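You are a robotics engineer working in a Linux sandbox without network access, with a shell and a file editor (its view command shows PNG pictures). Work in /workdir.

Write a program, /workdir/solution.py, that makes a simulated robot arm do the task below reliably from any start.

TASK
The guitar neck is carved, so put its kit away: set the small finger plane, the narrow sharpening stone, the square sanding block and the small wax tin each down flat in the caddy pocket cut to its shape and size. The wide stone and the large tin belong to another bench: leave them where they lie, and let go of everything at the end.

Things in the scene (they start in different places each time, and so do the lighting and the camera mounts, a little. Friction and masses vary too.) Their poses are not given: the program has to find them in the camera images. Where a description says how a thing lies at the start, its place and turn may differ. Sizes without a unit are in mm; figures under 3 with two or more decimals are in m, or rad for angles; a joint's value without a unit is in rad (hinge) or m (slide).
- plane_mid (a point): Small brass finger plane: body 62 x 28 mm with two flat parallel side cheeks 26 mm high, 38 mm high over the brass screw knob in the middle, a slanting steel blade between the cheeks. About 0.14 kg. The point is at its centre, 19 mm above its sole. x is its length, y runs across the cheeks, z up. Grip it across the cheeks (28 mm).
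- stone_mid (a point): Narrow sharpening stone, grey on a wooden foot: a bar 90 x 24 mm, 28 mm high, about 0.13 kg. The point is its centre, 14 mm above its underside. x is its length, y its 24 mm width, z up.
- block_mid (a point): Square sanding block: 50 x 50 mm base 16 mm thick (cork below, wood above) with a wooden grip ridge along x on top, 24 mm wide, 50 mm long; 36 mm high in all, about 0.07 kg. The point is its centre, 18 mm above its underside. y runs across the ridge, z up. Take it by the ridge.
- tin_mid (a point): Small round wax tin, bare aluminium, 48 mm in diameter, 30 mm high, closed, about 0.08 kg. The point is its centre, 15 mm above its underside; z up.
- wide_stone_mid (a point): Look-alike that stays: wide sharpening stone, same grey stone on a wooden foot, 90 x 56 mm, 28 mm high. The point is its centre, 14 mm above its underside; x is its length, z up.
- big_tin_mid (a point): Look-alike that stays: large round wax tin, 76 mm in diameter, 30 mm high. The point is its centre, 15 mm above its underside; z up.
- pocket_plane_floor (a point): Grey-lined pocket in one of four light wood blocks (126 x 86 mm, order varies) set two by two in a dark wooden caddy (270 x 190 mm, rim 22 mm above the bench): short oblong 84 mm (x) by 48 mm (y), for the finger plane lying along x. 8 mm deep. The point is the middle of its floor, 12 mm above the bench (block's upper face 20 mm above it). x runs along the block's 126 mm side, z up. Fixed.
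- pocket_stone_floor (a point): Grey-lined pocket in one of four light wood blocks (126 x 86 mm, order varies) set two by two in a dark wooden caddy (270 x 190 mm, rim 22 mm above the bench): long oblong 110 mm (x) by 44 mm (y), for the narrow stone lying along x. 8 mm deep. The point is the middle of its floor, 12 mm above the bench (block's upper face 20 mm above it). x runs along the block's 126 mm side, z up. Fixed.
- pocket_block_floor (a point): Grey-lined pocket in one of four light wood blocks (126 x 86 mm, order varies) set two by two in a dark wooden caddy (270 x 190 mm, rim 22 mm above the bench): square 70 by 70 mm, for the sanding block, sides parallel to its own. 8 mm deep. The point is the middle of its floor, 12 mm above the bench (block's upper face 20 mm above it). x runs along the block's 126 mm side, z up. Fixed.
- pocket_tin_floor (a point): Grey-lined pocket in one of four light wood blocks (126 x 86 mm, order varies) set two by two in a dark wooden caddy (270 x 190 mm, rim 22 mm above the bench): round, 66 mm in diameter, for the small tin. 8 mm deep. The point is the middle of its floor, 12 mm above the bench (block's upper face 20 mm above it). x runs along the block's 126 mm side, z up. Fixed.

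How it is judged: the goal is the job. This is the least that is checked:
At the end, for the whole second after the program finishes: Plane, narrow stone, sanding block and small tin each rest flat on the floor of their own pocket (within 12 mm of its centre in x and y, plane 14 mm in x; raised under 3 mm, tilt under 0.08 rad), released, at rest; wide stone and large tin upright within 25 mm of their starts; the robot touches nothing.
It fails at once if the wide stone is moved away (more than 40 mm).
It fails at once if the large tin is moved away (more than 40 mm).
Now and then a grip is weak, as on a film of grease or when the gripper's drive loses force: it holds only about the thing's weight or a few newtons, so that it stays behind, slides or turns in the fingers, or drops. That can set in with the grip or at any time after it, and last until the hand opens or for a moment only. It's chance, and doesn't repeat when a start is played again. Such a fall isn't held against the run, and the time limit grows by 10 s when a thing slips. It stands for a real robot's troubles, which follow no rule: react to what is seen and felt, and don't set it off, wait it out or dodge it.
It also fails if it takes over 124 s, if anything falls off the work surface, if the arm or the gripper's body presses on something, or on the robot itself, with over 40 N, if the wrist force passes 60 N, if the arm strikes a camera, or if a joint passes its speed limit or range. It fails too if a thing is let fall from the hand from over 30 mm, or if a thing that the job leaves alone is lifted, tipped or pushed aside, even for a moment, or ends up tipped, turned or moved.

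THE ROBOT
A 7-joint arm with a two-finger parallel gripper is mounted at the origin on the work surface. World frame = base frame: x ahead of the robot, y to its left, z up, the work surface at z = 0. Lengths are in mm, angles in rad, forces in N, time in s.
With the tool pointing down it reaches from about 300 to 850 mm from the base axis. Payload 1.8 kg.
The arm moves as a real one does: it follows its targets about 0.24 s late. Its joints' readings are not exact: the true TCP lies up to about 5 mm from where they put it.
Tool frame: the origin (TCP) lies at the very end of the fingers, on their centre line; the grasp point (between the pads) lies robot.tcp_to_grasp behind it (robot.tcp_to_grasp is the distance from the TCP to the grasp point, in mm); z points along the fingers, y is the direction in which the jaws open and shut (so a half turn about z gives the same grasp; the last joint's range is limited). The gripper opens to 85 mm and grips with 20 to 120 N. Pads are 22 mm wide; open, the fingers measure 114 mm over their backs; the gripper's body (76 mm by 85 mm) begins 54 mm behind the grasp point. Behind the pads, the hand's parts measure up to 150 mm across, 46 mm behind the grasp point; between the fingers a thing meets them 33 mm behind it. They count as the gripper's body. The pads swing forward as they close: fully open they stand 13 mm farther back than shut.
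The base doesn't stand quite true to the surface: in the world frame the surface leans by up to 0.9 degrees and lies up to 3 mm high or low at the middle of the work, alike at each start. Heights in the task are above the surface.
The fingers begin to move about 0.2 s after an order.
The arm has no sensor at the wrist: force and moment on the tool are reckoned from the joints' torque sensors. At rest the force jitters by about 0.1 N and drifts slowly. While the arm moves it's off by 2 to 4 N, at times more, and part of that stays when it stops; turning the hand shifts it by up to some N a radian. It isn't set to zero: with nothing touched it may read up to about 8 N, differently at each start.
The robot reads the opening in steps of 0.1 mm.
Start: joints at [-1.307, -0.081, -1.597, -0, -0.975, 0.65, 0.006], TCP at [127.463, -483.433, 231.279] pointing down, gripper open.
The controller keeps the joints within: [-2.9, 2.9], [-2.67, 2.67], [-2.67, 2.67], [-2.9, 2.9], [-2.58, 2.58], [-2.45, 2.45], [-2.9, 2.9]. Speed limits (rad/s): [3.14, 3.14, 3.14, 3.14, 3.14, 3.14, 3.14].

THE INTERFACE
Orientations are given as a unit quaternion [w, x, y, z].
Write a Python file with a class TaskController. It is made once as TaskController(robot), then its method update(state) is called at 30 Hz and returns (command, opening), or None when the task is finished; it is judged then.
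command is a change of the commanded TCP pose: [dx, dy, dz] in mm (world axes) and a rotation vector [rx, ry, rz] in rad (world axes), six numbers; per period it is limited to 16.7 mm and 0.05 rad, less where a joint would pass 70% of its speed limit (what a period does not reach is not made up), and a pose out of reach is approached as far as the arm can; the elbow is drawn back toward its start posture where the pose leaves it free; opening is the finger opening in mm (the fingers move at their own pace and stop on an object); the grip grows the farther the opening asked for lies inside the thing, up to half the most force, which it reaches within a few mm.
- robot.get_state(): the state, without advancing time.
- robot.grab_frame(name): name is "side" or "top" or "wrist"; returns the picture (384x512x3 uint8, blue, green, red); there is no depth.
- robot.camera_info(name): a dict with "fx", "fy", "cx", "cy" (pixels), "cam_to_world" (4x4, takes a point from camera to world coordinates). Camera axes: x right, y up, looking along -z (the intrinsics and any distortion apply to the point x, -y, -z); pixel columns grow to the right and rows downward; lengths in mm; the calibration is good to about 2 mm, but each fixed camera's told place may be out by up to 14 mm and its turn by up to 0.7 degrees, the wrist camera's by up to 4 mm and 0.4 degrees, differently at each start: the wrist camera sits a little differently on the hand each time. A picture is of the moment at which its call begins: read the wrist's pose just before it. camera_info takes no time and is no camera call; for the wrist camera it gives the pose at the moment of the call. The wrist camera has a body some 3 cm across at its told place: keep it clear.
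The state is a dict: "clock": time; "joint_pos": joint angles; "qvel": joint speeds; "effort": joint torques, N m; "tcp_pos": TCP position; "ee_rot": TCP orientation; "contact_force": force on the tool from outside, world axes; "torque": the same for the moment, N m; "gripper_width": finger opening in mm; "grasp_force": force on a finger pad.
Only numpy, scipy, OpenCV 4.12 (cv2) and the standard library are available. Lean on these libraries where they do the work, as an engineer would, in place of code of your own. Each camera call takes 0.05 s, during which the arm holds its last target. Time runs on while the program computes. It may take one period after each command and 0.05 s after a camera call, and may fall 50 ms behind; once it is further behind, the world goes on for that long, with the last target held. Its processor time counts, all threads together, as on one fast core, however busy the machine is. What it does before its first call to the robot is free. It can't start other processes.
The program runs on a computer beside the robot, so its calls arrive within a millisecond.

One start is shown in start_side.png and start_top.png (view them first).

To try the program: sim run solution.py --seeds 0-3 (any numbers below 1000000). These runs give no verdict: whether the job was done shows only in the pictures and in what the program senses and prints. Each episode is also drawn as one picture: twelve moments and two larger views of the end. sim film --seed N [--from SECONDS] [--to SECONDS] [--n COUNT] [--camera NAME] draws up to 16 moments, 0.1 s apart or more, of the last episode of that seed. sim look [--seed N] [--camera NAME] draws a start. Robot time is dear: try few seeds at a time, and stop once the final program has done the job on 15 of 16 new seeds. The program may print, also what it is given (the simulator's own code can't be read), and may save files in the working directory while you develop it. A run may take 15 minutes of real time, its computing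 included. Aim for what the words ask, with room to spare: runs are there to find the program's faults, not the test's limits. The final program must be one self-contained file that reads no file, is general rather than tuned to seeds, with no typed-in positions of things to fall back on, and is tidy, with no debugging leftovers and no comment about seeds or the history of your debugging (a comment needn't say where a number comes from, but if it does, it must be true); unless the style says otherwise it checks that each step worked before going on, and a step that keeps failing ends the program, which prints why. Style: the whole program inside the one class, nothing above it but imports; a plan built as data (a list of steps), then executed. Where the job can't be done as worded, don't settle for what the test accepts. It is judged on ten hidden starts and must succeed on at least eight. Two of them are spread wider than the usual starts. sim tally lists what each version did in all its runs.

View /workdir/start_side.png

View /workdir/start_top.png

```bash
cd /workdir; ls -la; sim --help; nproc; python3 -c "import cv2,scipy,numpy;print(cv2.__version__,scipy.__version__,numpy.__version__)"
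```

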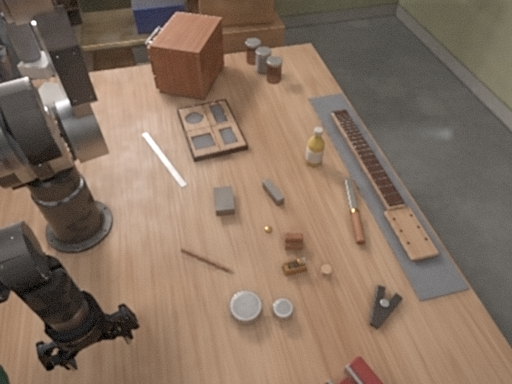

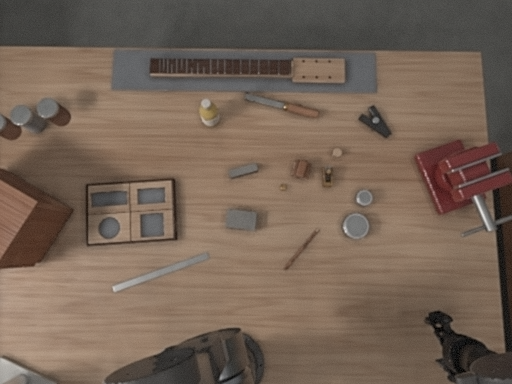

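```text
total 560
drwxr-xr-x  3 agent agent   4096 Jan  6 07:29 .
drwxr-xr-x 23 root  root    4096 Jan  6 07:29 ..
drwxr-xr-x  2 agent agent   4096 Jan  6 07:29 pics
-rw-r--r--  1 agent agent 286926 Jan  1  1970 start_side.png
-rw-r--r--  1 agent agent 267388 Jan  1  1970 start_top.png
usage: sim [-h] {run,look,film,tally} ...

positional arguments:
  {run,look,film,tally}

options:
  -h, --help            show this help message and exit
4
4.12.0 1.16.1 2.3.5
```

```bash
cd /workdir; sim run --help; sim look --help; sim film --help; sim tally; for s in 0 1 2 3 4 5; do sim look --seed $s --camera top; done; ls pics
```

```text
usage: sim run [-h] [--seeds SEEDS] [--film] program

positional arguments:
  program

options:
  -h, --help     show this help message and exit
  --seeds SEEDS
  --film
usage: sim look [-h] [--seed SEED] [--camera CAMERA]

options:
  -h, --help       show this help message and exit
  --seed SEED
  --camera CAMERA
usage: sim film [-h] [--seed SEED] [--from START] [--to STOP] [--n N]
                [--camera CAMERA]

options:
  -h, --help       show this help message and exit
  --seed SEED
  --from START
  --to STOP
  --n N
  --camera CAMERA
no runs yet
picture: /workdir/pics/look_1.png
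picture: /workdir/pics/look_2.png
picture: /workdir/pics/look_3.png
picture: /workdir/pics/look_4.png
picture: /workdir/pics/look_5.png
picture: /workdir/pics/look_6.png
look_1.png
look_2.png
look_3.png
look_4.png
look_5.png
look_6.png
```

```bash
cd /workdir; python3 -c "
import cv2,numpy as np
ims=[cv2.imread(f'pics/look_{i}.png') for i in range(1,7)]
print(ims[0].shape)
cv2.imwrite('m.png',np.vstack([np.hstack(ims[0:3]),np.hstack(ims[3:6])]))"
```

View /workdir/m.png

```text
(384, 512, 3)
```

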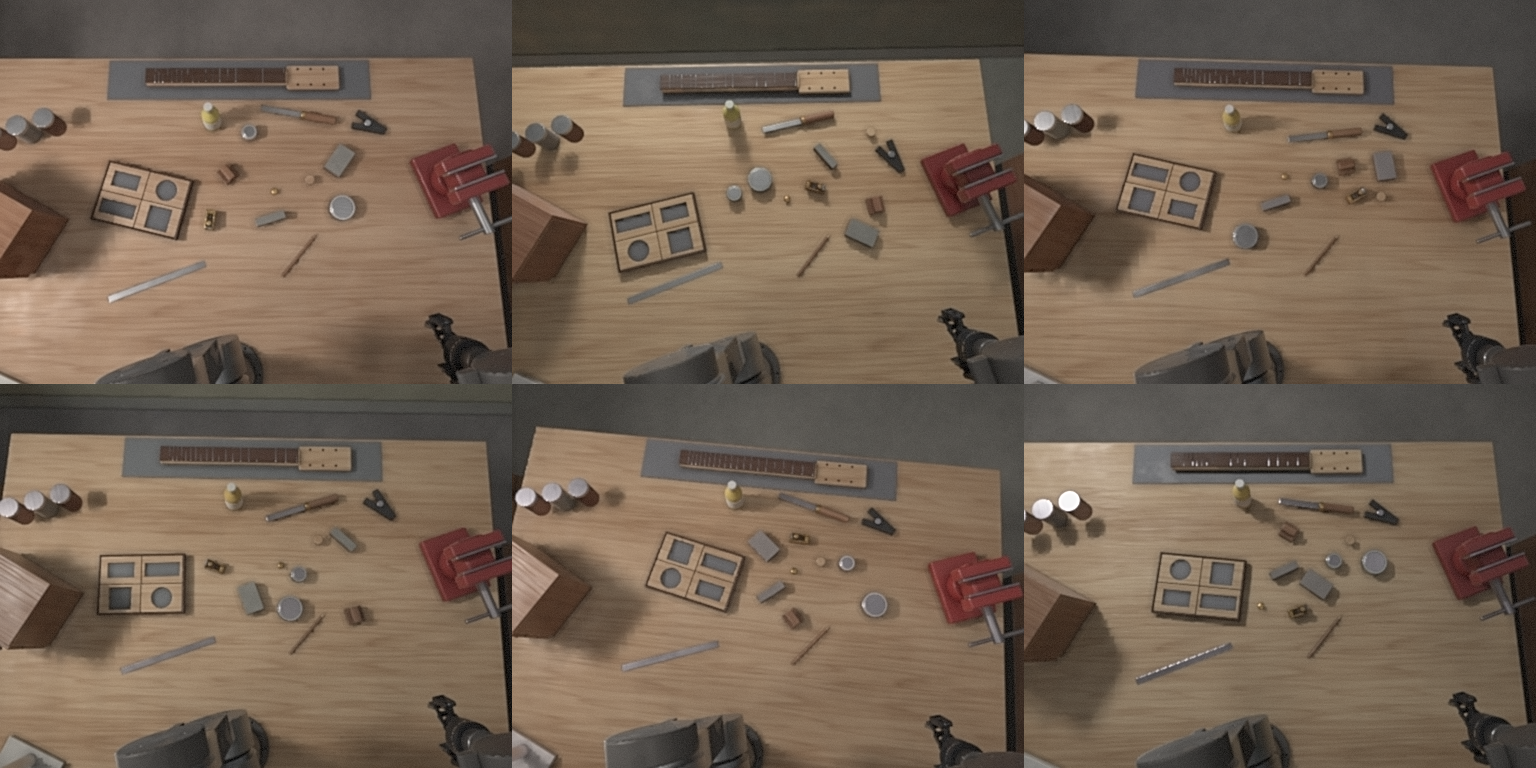

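```bash
cd /workdir; mkdir -p dev data; cat > dev/probe.py <<'E'
import numpy as np, cv2, pickle, time
from scipy.spatial.transform import Rotation as R
class TaskController:
    def __init__(s, robot):
        s.r=robot
        np.set_printoptions(precision=3,suppress=True)
        print([a for a in dir(robot) if not a.startswith('_')], robot.tcp_to_grasp)
        print(robot.get_state())
        for n in ('side','top','wrist'):
            print(n, robot.camera_info(n))
            cv2.imwrite(f'/workdir/data/p_{n}.png', robot.grab_frame(n))
    def update(s, st):
        return None
E
sim run dev/probe.py --seeds 0; ls data pics
```

```text
seed 0: ran (1.45 s)
  peaks (forces smoothed over 0.04 s; joint_speed as a share of its limit): {'wrist_N': 0.13, 'joint_speed': 0.0}
  printed:
    ['Unreachable', 'camera_info', 'get_state', 'grab_frame', 'tcp_to_grasp'] 18.700000000000003
    {'clock': 0.0, 'joint_pos': array([-1.307, -0.076, -1.597,  0.001, -0.977,  0.65 ,  0.006]), 'qvel': array([-0.001, -0.001, -0.   ,  0.001, -0.   ,  0.003,  0.   ]), 'effort': array([ -1.054, -35.139,  48.322,  -2.418,   2.792,  -0.299,   0.067]), 'tcp_pos': array([ 127.625, -481.838,  228.199]), 'ee_rot': array([-0.003,  0.792, -0.61 , -0.003]), 'contact_force': array([ 1.375,  1.248, -2.002]), 'torque': array([ 0.211, -0.14 ,  0.057]), 'grasp_force': 0.0, 'gripper_width': 85.376}
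    side {'fx': 398.41239884341593, 'fy': 398.41239884341593, 'cx': 255.12584475850662, 'cy': 192.90285044912437, 'cam_to_world': array([[   0.968,    0.192,   -0.162,  335.227],
           [  -0.251,    0.738,   -0.626, -781.494],
           [  -0.001,    0.646,    0.763,  913.906],
           [   0.   ,    0.   ,    0.   ,    1.   ]])}
    top {'fx': 383.9663298588934, 'fy': 383.9663298588934, 'cx': 255.79932843765278, 'cy': 192.21635575754416, 'cam_to_world': array([[  -0.013,    0.982,   -0.187,  312.186],
           [  -1.   ,   -0.014,   -0.002,  -76.151],
           [  -0.005,    0.187,    0.982, 1175.209],
           [   0.   ,    0.   ,    0.   ,    1.   ]])}
    wrist {'fx': 294.87004275330474, 'fy': 294.87004275330474, 'cx': 250.06477185195192, 'cy': 191.92998131834142, 'cam_to_world': array([[  -0.967,    0.244,    0.074,  167.835],
           [  -0.255,   -0.922,   -0.291, -549.844],
           [  -0.003,   -0.301,    0.954,  370.225],
           [   0.   ,    0.   ,    0.   ,    1.   ]])}
1 run
data:
p_side.png
p_top.png
p_wrist.png

pics:
look_1.png
look_2.png
look_3.png
look_4.png
look_5.png
look_6.png
```

View /workdir/data/p_wrist.png

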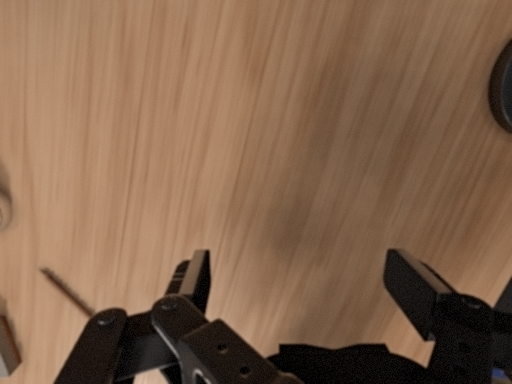

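```bash
cd /workdir; cat > dev/collect.py <<'E'
import numpy as np, cv2, pickle, time, os
from scipy.spatial.transform import Rotation as R
class TaskController:
    def __init__(s, robot):
        s.r=robot
        np.set_printoptions(precision=2,suppress=True,linewidth=200)
        s.st=robot.get_state()
        s.p=np.array(s.st['tcp_pos']); s.R=s.rot()
        s.op=85; s.shots=[]; s.log=[]
        s.g=s.run()
    def rot(s): return R.from_quat(s.st['ee_rot'],scalar_first=True)
    def shot(s,n):
        st=s.r.get_state(); i=s.r.camera_info(n); s.shots.append(dict(name=n,info=i,st=st,img=s.r.grab_frame(n)))
    def move(s,p,yaw,v=350):
        Rg=R.from_euler('z',yaw)*R.from_euler('x',np.pi)
        d=np.array(p)-s.p; w=(Rg*s.R.inv()).as_rotvec()
        n=int(30*max(1.5*np.linalg.norm(d)/v,1.5*np.linalg.norm(w)/1.3,.4))
        u=np.linspace(0,1,n+1); u=np.diff(u*u*(3-2*u))
        for k in u: yield np.r_[d*k,w*k]
        s.p=np.array(p,float); s.R=Rg
        for k in range(18): yield np.zeros(6)
        print(s.st['clock'],p,s.st['tcp_pos']-p,(s.rot()*Rg.inv()).as_rotvec()*1000,s.st['joint_pos'],s.st['contact_force'])
    def run(s):
        s.shot('top'); s.shot('side')
        for p,yaw in [((480,-280,260),0),((480,-80,260),0),((480,100,260),0),((480,260,260),0),((520,260,170),0),((560,0,170),0),((560,-220,170),0)]:
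            yield from s.move(p,yaw); s.shot('wrist')
        k=len([f for f in os.listdir('/workdir/data') if f.startswith('c_')])
        pickle.dump(dict(shots=s.shots,log=s.log),open(f'/workdir/data/c_{int(abs(s.shots[0]["info"]["cam_to_world"][0][3])*100)}.pkl','wb'))
    def update(s, st):
        s.st=st; s.log.append(st)
        c=next(s.g,None)
        return None if c is None else (c,s.op)
E
sim run dev/collect.py --seeds 0-3; ls data pics
```

```text
seed 0: ran (12.38 s)
  peaks (forces smoothed over 0.04 s; joint_speed as a share of its limit): {'wrist_N': 2.07, 'joint_speed': 0.22}
  printed:
    2.4333 (480, -280, 260) [-0.82 -2.03  3.12] [-1.49 -7.62 -1.45] [-0.53  0.06 -1.4   0.   -0.93  0.74 -0.53] [-6.53 -1.43 -3.34]
    3.9167 (480, -80, 260) [ 0.14 -1.98  3.16] [-0.25 -8.36 -0.68] [-0.16 -0.13 -1.58  0.   -1.01  0.68 -0.16] [-4.6  -2.3  -2.82]
    5.3333 (480, 100, 260) [-0.47 -2.58  2.87] [-1.5  -7.48 -0.96] [ 0.21 -0.13 -1.57 -0.   -1.    0.68  0.21] [-5.59 -2.45 -2.97]
    6.65 (480, 260, 260) [ 0.02 -2.64  3.23] [-1.44 -8.1  -0.99] [ 0.5   0.03 -1.43 -0.01 -0.94  0.73  0.5 ] [-5.04 -2.08 -2.6 ]
    7.7 (520, 260, 170) [ 0.01 -1.35  4.64] [-0.99 -9.5   0.24] [ 0.47  0.16 -1.47 -0.01 -0.85  0.64  0.47] [-4.15 -0.29 -2.36]
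    9.45 (560, 0, 170) [-0.65 -0.84  2.87] [-1.51 -7.26  0.93] [ 0.01  0.1  -1.54 -0.   -0.87  0.62  0.  ] [-5.17 -0.34 -2.59]
    11.0333 (560, -220, 170) [ 0.   -0.54  3.19] [-1.12 -7.98  1.01] [-0.37  0.22 -1.41  0.   -0.83  0.67 -0.37] [-4.93  0.02 -3.11]
seed 1: ran (12.38 s)
  peaks (forces smoothed over 0.04 s; joint_speed as a share of its limit): {'wrist_N': 2.08, 'joint_speed': 0.22}
  printed:
    2.4333 (480, -280, 260) [-0.82 -2.03  3.12] [-1.48 -7.64 -1.46] [-0.53  0.06 -1.4   0.   -0.93  0.74 -0.53] [ 0.04  3.24 -1.22]
    3.9167 (480, -80, 260) [ 0.14 -1.99  3.17] [-0.25 -8.38 -0.71] [-0.16 -0.13 -1.58  0.   -1.01  0.68 -0.16] [ 1.33  3.13 -1.21]
    5.3333 (480, 100, 260) [-0.47 -2.58  2.87] [-1.49 -7.5  -0.97] [ 0.21 -0.13 -1.57 -0.   -1.01  0.68  0.21] [1.04 3.15 0.11]
    6.65 (480, 260, 260) [ 0.02 -2.65  3.24] [-1.44 -8.12 -1.  ] [ 0.5   0.03 -1.43 -0.01 -0.94  0.73  0.5 ] [ 2.5   2.41 -0.61]
    7.7 (520, 260, 170) [ 0.02 -1.35  4.64] [-0.98 -9.52  0.23] [ 0.47  0.16 -1.47 -0.01 -0.85  0.64  0.47] [1.62 2.86 0.39]
    9.45 (560, 0, 170) [-0.65 -0.85  2.87] [-1.51 -7.28  0.92] [ 0.01  0.1  -1.54 -0.   -0.87  0.62  0.  ] [ 0.94  3.7  -0.53]
    11.0333 (560, -220, 170) [ 0.01 -0.54  3.2 ] [-1.11 -8.    1.  ] [-0.37  0.22 -1.41  0.   -0.83  0.67 -0.37] [ 2.42  4.29 -0.87]
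seed 2: ran (12.38 s)
  peaks (forces smoothed over 0.04 s; joint_speed as a share of its limit): {'wrist_N': 2.07, 'joint_speed': 0.22}
  printed:
    2.4333 (480, -280, 260) [-0.82 -2.04  3.12] [-1.48 -7.64 -1.47] [-0.53  0.06 -1.4   0.   -0.93  0.74 -0.53] [-1.64  0.65 -1.67]
    3.9167 (480, -80, 260) [ 0.14 -1.99  3.17] [-0.26 -8.39 -0.7 ] [-0.16 -0.13 -1.58  0.   -1.01  0.68 -0.16] [-0.38  0.4  -0.62]
    5.3333 (480, 100, 260) [-0.48 -2.59  2.87] [-1.5  -7.5  -0.97] [ 0.21 -0.13 -1.57 -0.   -1.01  0.68  0.21] [-0.95 -0.1  -1.9 ]
    6.65 (480, 260, 260) [ 0.01 -2.66  3.24] [-1.45 -8.12 -1.  ] [ 0.5   0.03 -1.43 -0.01 -0.94  0.73  0.5 ] [-1.28  0.19 -2.44]
    7.7 (520, 260, 170) [ 0.01 -1.35  4.64] [-0.99 -9.52  0.23] [ 0.47  0.16 -1.47 -0.01 -0.85  0.64  0.47] [-0.81  0.71 -2.37]
    9.45 (560, 0, 170) [-0.65 -0.85  2.88] [-1.51 -7.3   0.92] [ 0.01  0.1  -1.54 -0.   -0.87  0.62  0.  ] [-1.07  1.15 -2.31]
    11.0333 (560, -220, 170) [ 0.01 -0.55  3.19] [-1.12 -8.02  1.  ] [-0.37  0.22 -1.41  0.   -0.83  0.67 -0.37] [ 0.01  0.28 -2.71]
seed 3: ran (12.38 s)
  peaks (forces smoothed over 0.04 s; joint_speed as a share of its limit): {'wrist_N': 2.09, 'joint_speed': 0.22}
  printed:
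    2.4333 (480, -280, 260) [-0.82 -2.03  3.12] [-1.48 -7.63 -1.45] [-0.53  0.06 -1.4   0.   -0.93  0.74 -0.53] [-1.65 -0.46 -0.48]
    3.9167 (480, -80, 260) [ 0.14 -1.99  3.16] [-0.25 -8.37 -0.69] [-0.16 -0.13 -1.58  0.   -1.01  0.68 -0.16] [-0.76  0.21 -0.14]
    5.3333 (480, 100, 260) [-0.48 -2.58  2.87] [-1.5  -7.47 -0.96] [ 0.21 -0.13 -1.57 -0.   -1.01  0.68  0.21] [-0.3   0.06 -0.7 ]
    6.65 (480, 260, 260) [ 0.02 -2.65  3.24] [-1.44 -8.13 -1.  ] [ 0.5   0.03 -1.43 -0.01 -0.94  0.73  0.5 ] [-0.41  0.29  1.45]
    7.7 (520, 260, 170) [ 0.01 -1.35  4.64] [-0.99 -9.51  0.23] [ 0.47  0.16 -1.47 -0.01 -0.85  0.64  0.47] [-0.26  0.39  1.35]
    9.45 (560, 0, 170) [-0.65 -0.85  2.88] [-1.51 -7.28  0.92] [ 0.01  0.1  -1.54 -0.   -0.87  0.62  0.  ] [-1.88  1.01 -0.3 ]
    11.0333 (560, -220, 170) [ 0.   -0.54  3.19] [-1.12 -7.99  1.  ] [-0.37  0.22 -1.41  0.   -0.83  0.67 -0.37] [-0.48  1.21  0.03]
seed 0 drawn, picture: /workdir/pics/film_5_0.png
seed 1 drawn, picture: /workdir/pics/film_5_1.png
seed 2 drawn, picture: /workdir/pics/film_5_2.png
seed 3 drawn, picture: /workdir/pics/film_5_3.png
4 run
data:
c_28475.pkl
c_30317.pkl
c_31218.pkl
c_31527.pkl
p_side.png
p_top.png
p_wrist.png

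pics:
film_5_0.png
film_5_1.png
film_5_2.png
film_5_3.png
look_1.png
look_2.png
look_3.png
look_4.png
look_5.png
look_6.png
```

```bash
cd /workdir; python3 -c "
import cv2,numpy as np,pickle,glob
for k,f in enumerate(sorted(glob.glob('data/c_*.pkl'))):
    d=pickle.load(open(f,'rb')); ims=[s['img'] for s in d['shots']]
    cv2.imwrite(f'm{k}.png',np.vstack([np.hstack(ims[i:i+3]) for i in (0,3,6)]))
    print({k:v for k,v in d['shots'][2]['info'].items() if k!='cam_to_world'})
"
```

View /workdir/m0.png

View /workdir/m1.png

```text
{'fx': 294.87004275330474, 'fy': 294.87004275330474, 'cx': 250.06477185195192, 'cy': 191.92998131834142}
{'fx': 294.87004275330474, 'fy': 294.87004275330474, 'cx': 250.06477185195192, 'cy': 191.92998131834142}
{'fx': 294.87004275330474, 'fy': 294.87004275330474, 'cx': 250.06477185195192, 'cy': 191.92998131834142}
{'fx': 294.87004275330474, 'fy': 294.87004275330474, 'cx': 250.06477185195192, 'cy': 191.92998131834142}
```

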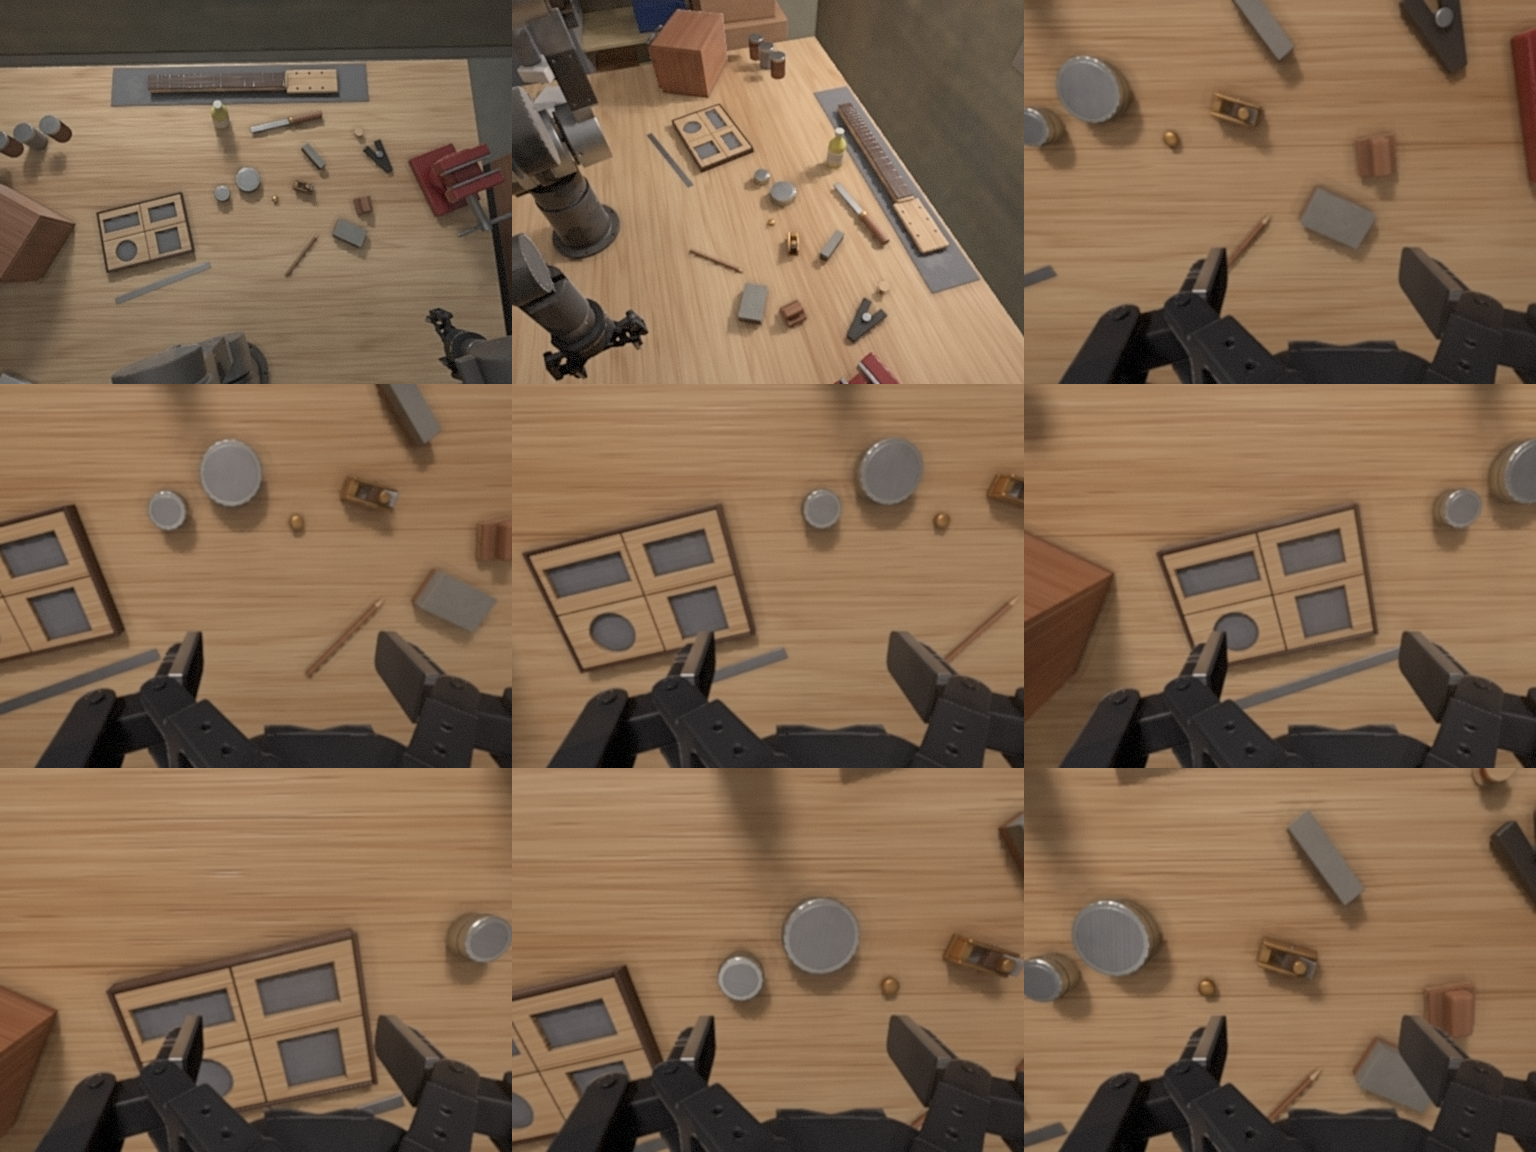

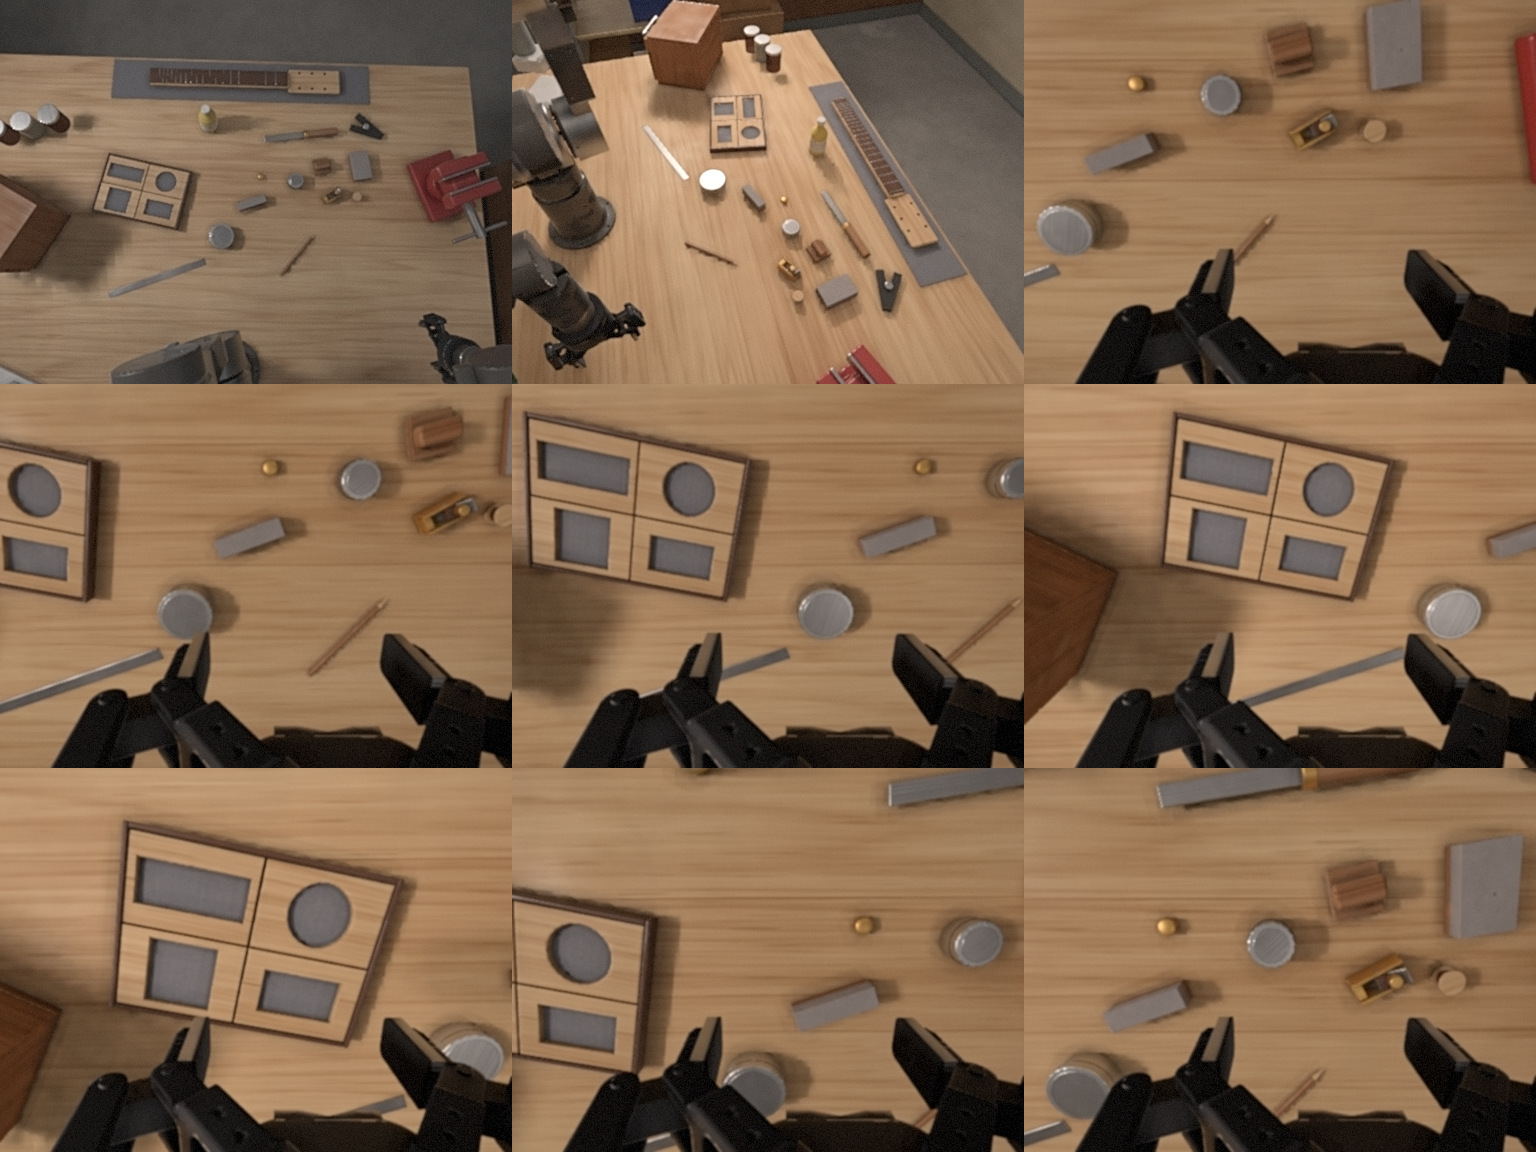

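```bash
cd /workdir; cat > dev/u.py <<'E'
import cv2,numpy as np,pickle,glob
def proj(info,P):
    T=np.array(info['cam_to_world']); q=(P-T[:3,3])@T[:3,:3]
    return np.stack([info['cx']+info['fx']*q[...,0]/-q[...,2], info['cy']-info['fy']*q[...,1]/-q[...,2]],-1)
def rect(s,z,x0=300,x1=800,y0=-450,y1=520,res=1.0):
    X,Y=np.meshgrid(np.arange(x1,x0,-res),np.arange(y1,y0,-res),indexing='ij')
    uv=proj(s['info'],np.stack([X,Y,0*X+z],-1)).astype(np.float32)
    return cv2.remap(s['img'],uv[...,0],uv[...,1],cv2.INTER_LINEAR)
E
python3 -c "
import sys;sys.path.insert(0,'dev')
from u import *
rows=[]
for k,f in enumerate(sorted(glob.glob('data/c_*.pkl'))):
    d=pickle.load(open(f,'rb')); im=d['shots'][8]['img'] if k<2 else d['shots'][3]['img']
    L=np.log(cv2.GaussianBlur(im.astype(np.float32),(0,0),.8)+3)
    a=L[...,2]-L[...,1]; b=L[...,1]-L[...,0]
    print(np.median(a[:240]),np.median(b[:240]))
    g=lambda x:cv2.cvtColor(np.clip(x,0,255).astype(np.uint8),cv2.COLOR_GRAY2BGR)
    rows.append(np.hstack([im,g(128+500*(a-np.median(a[:240]))),g(128+300*(b-np.median(b[:240])))])[:300])
cv2.imwrite('m.png',np.vstack(rows))
"
```

View /workdir/m.png

```text
0.24874306 0.31188798
0.25369287 0.31985092
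0.26641202 0.27145195
0.22963905 0.2875681
```

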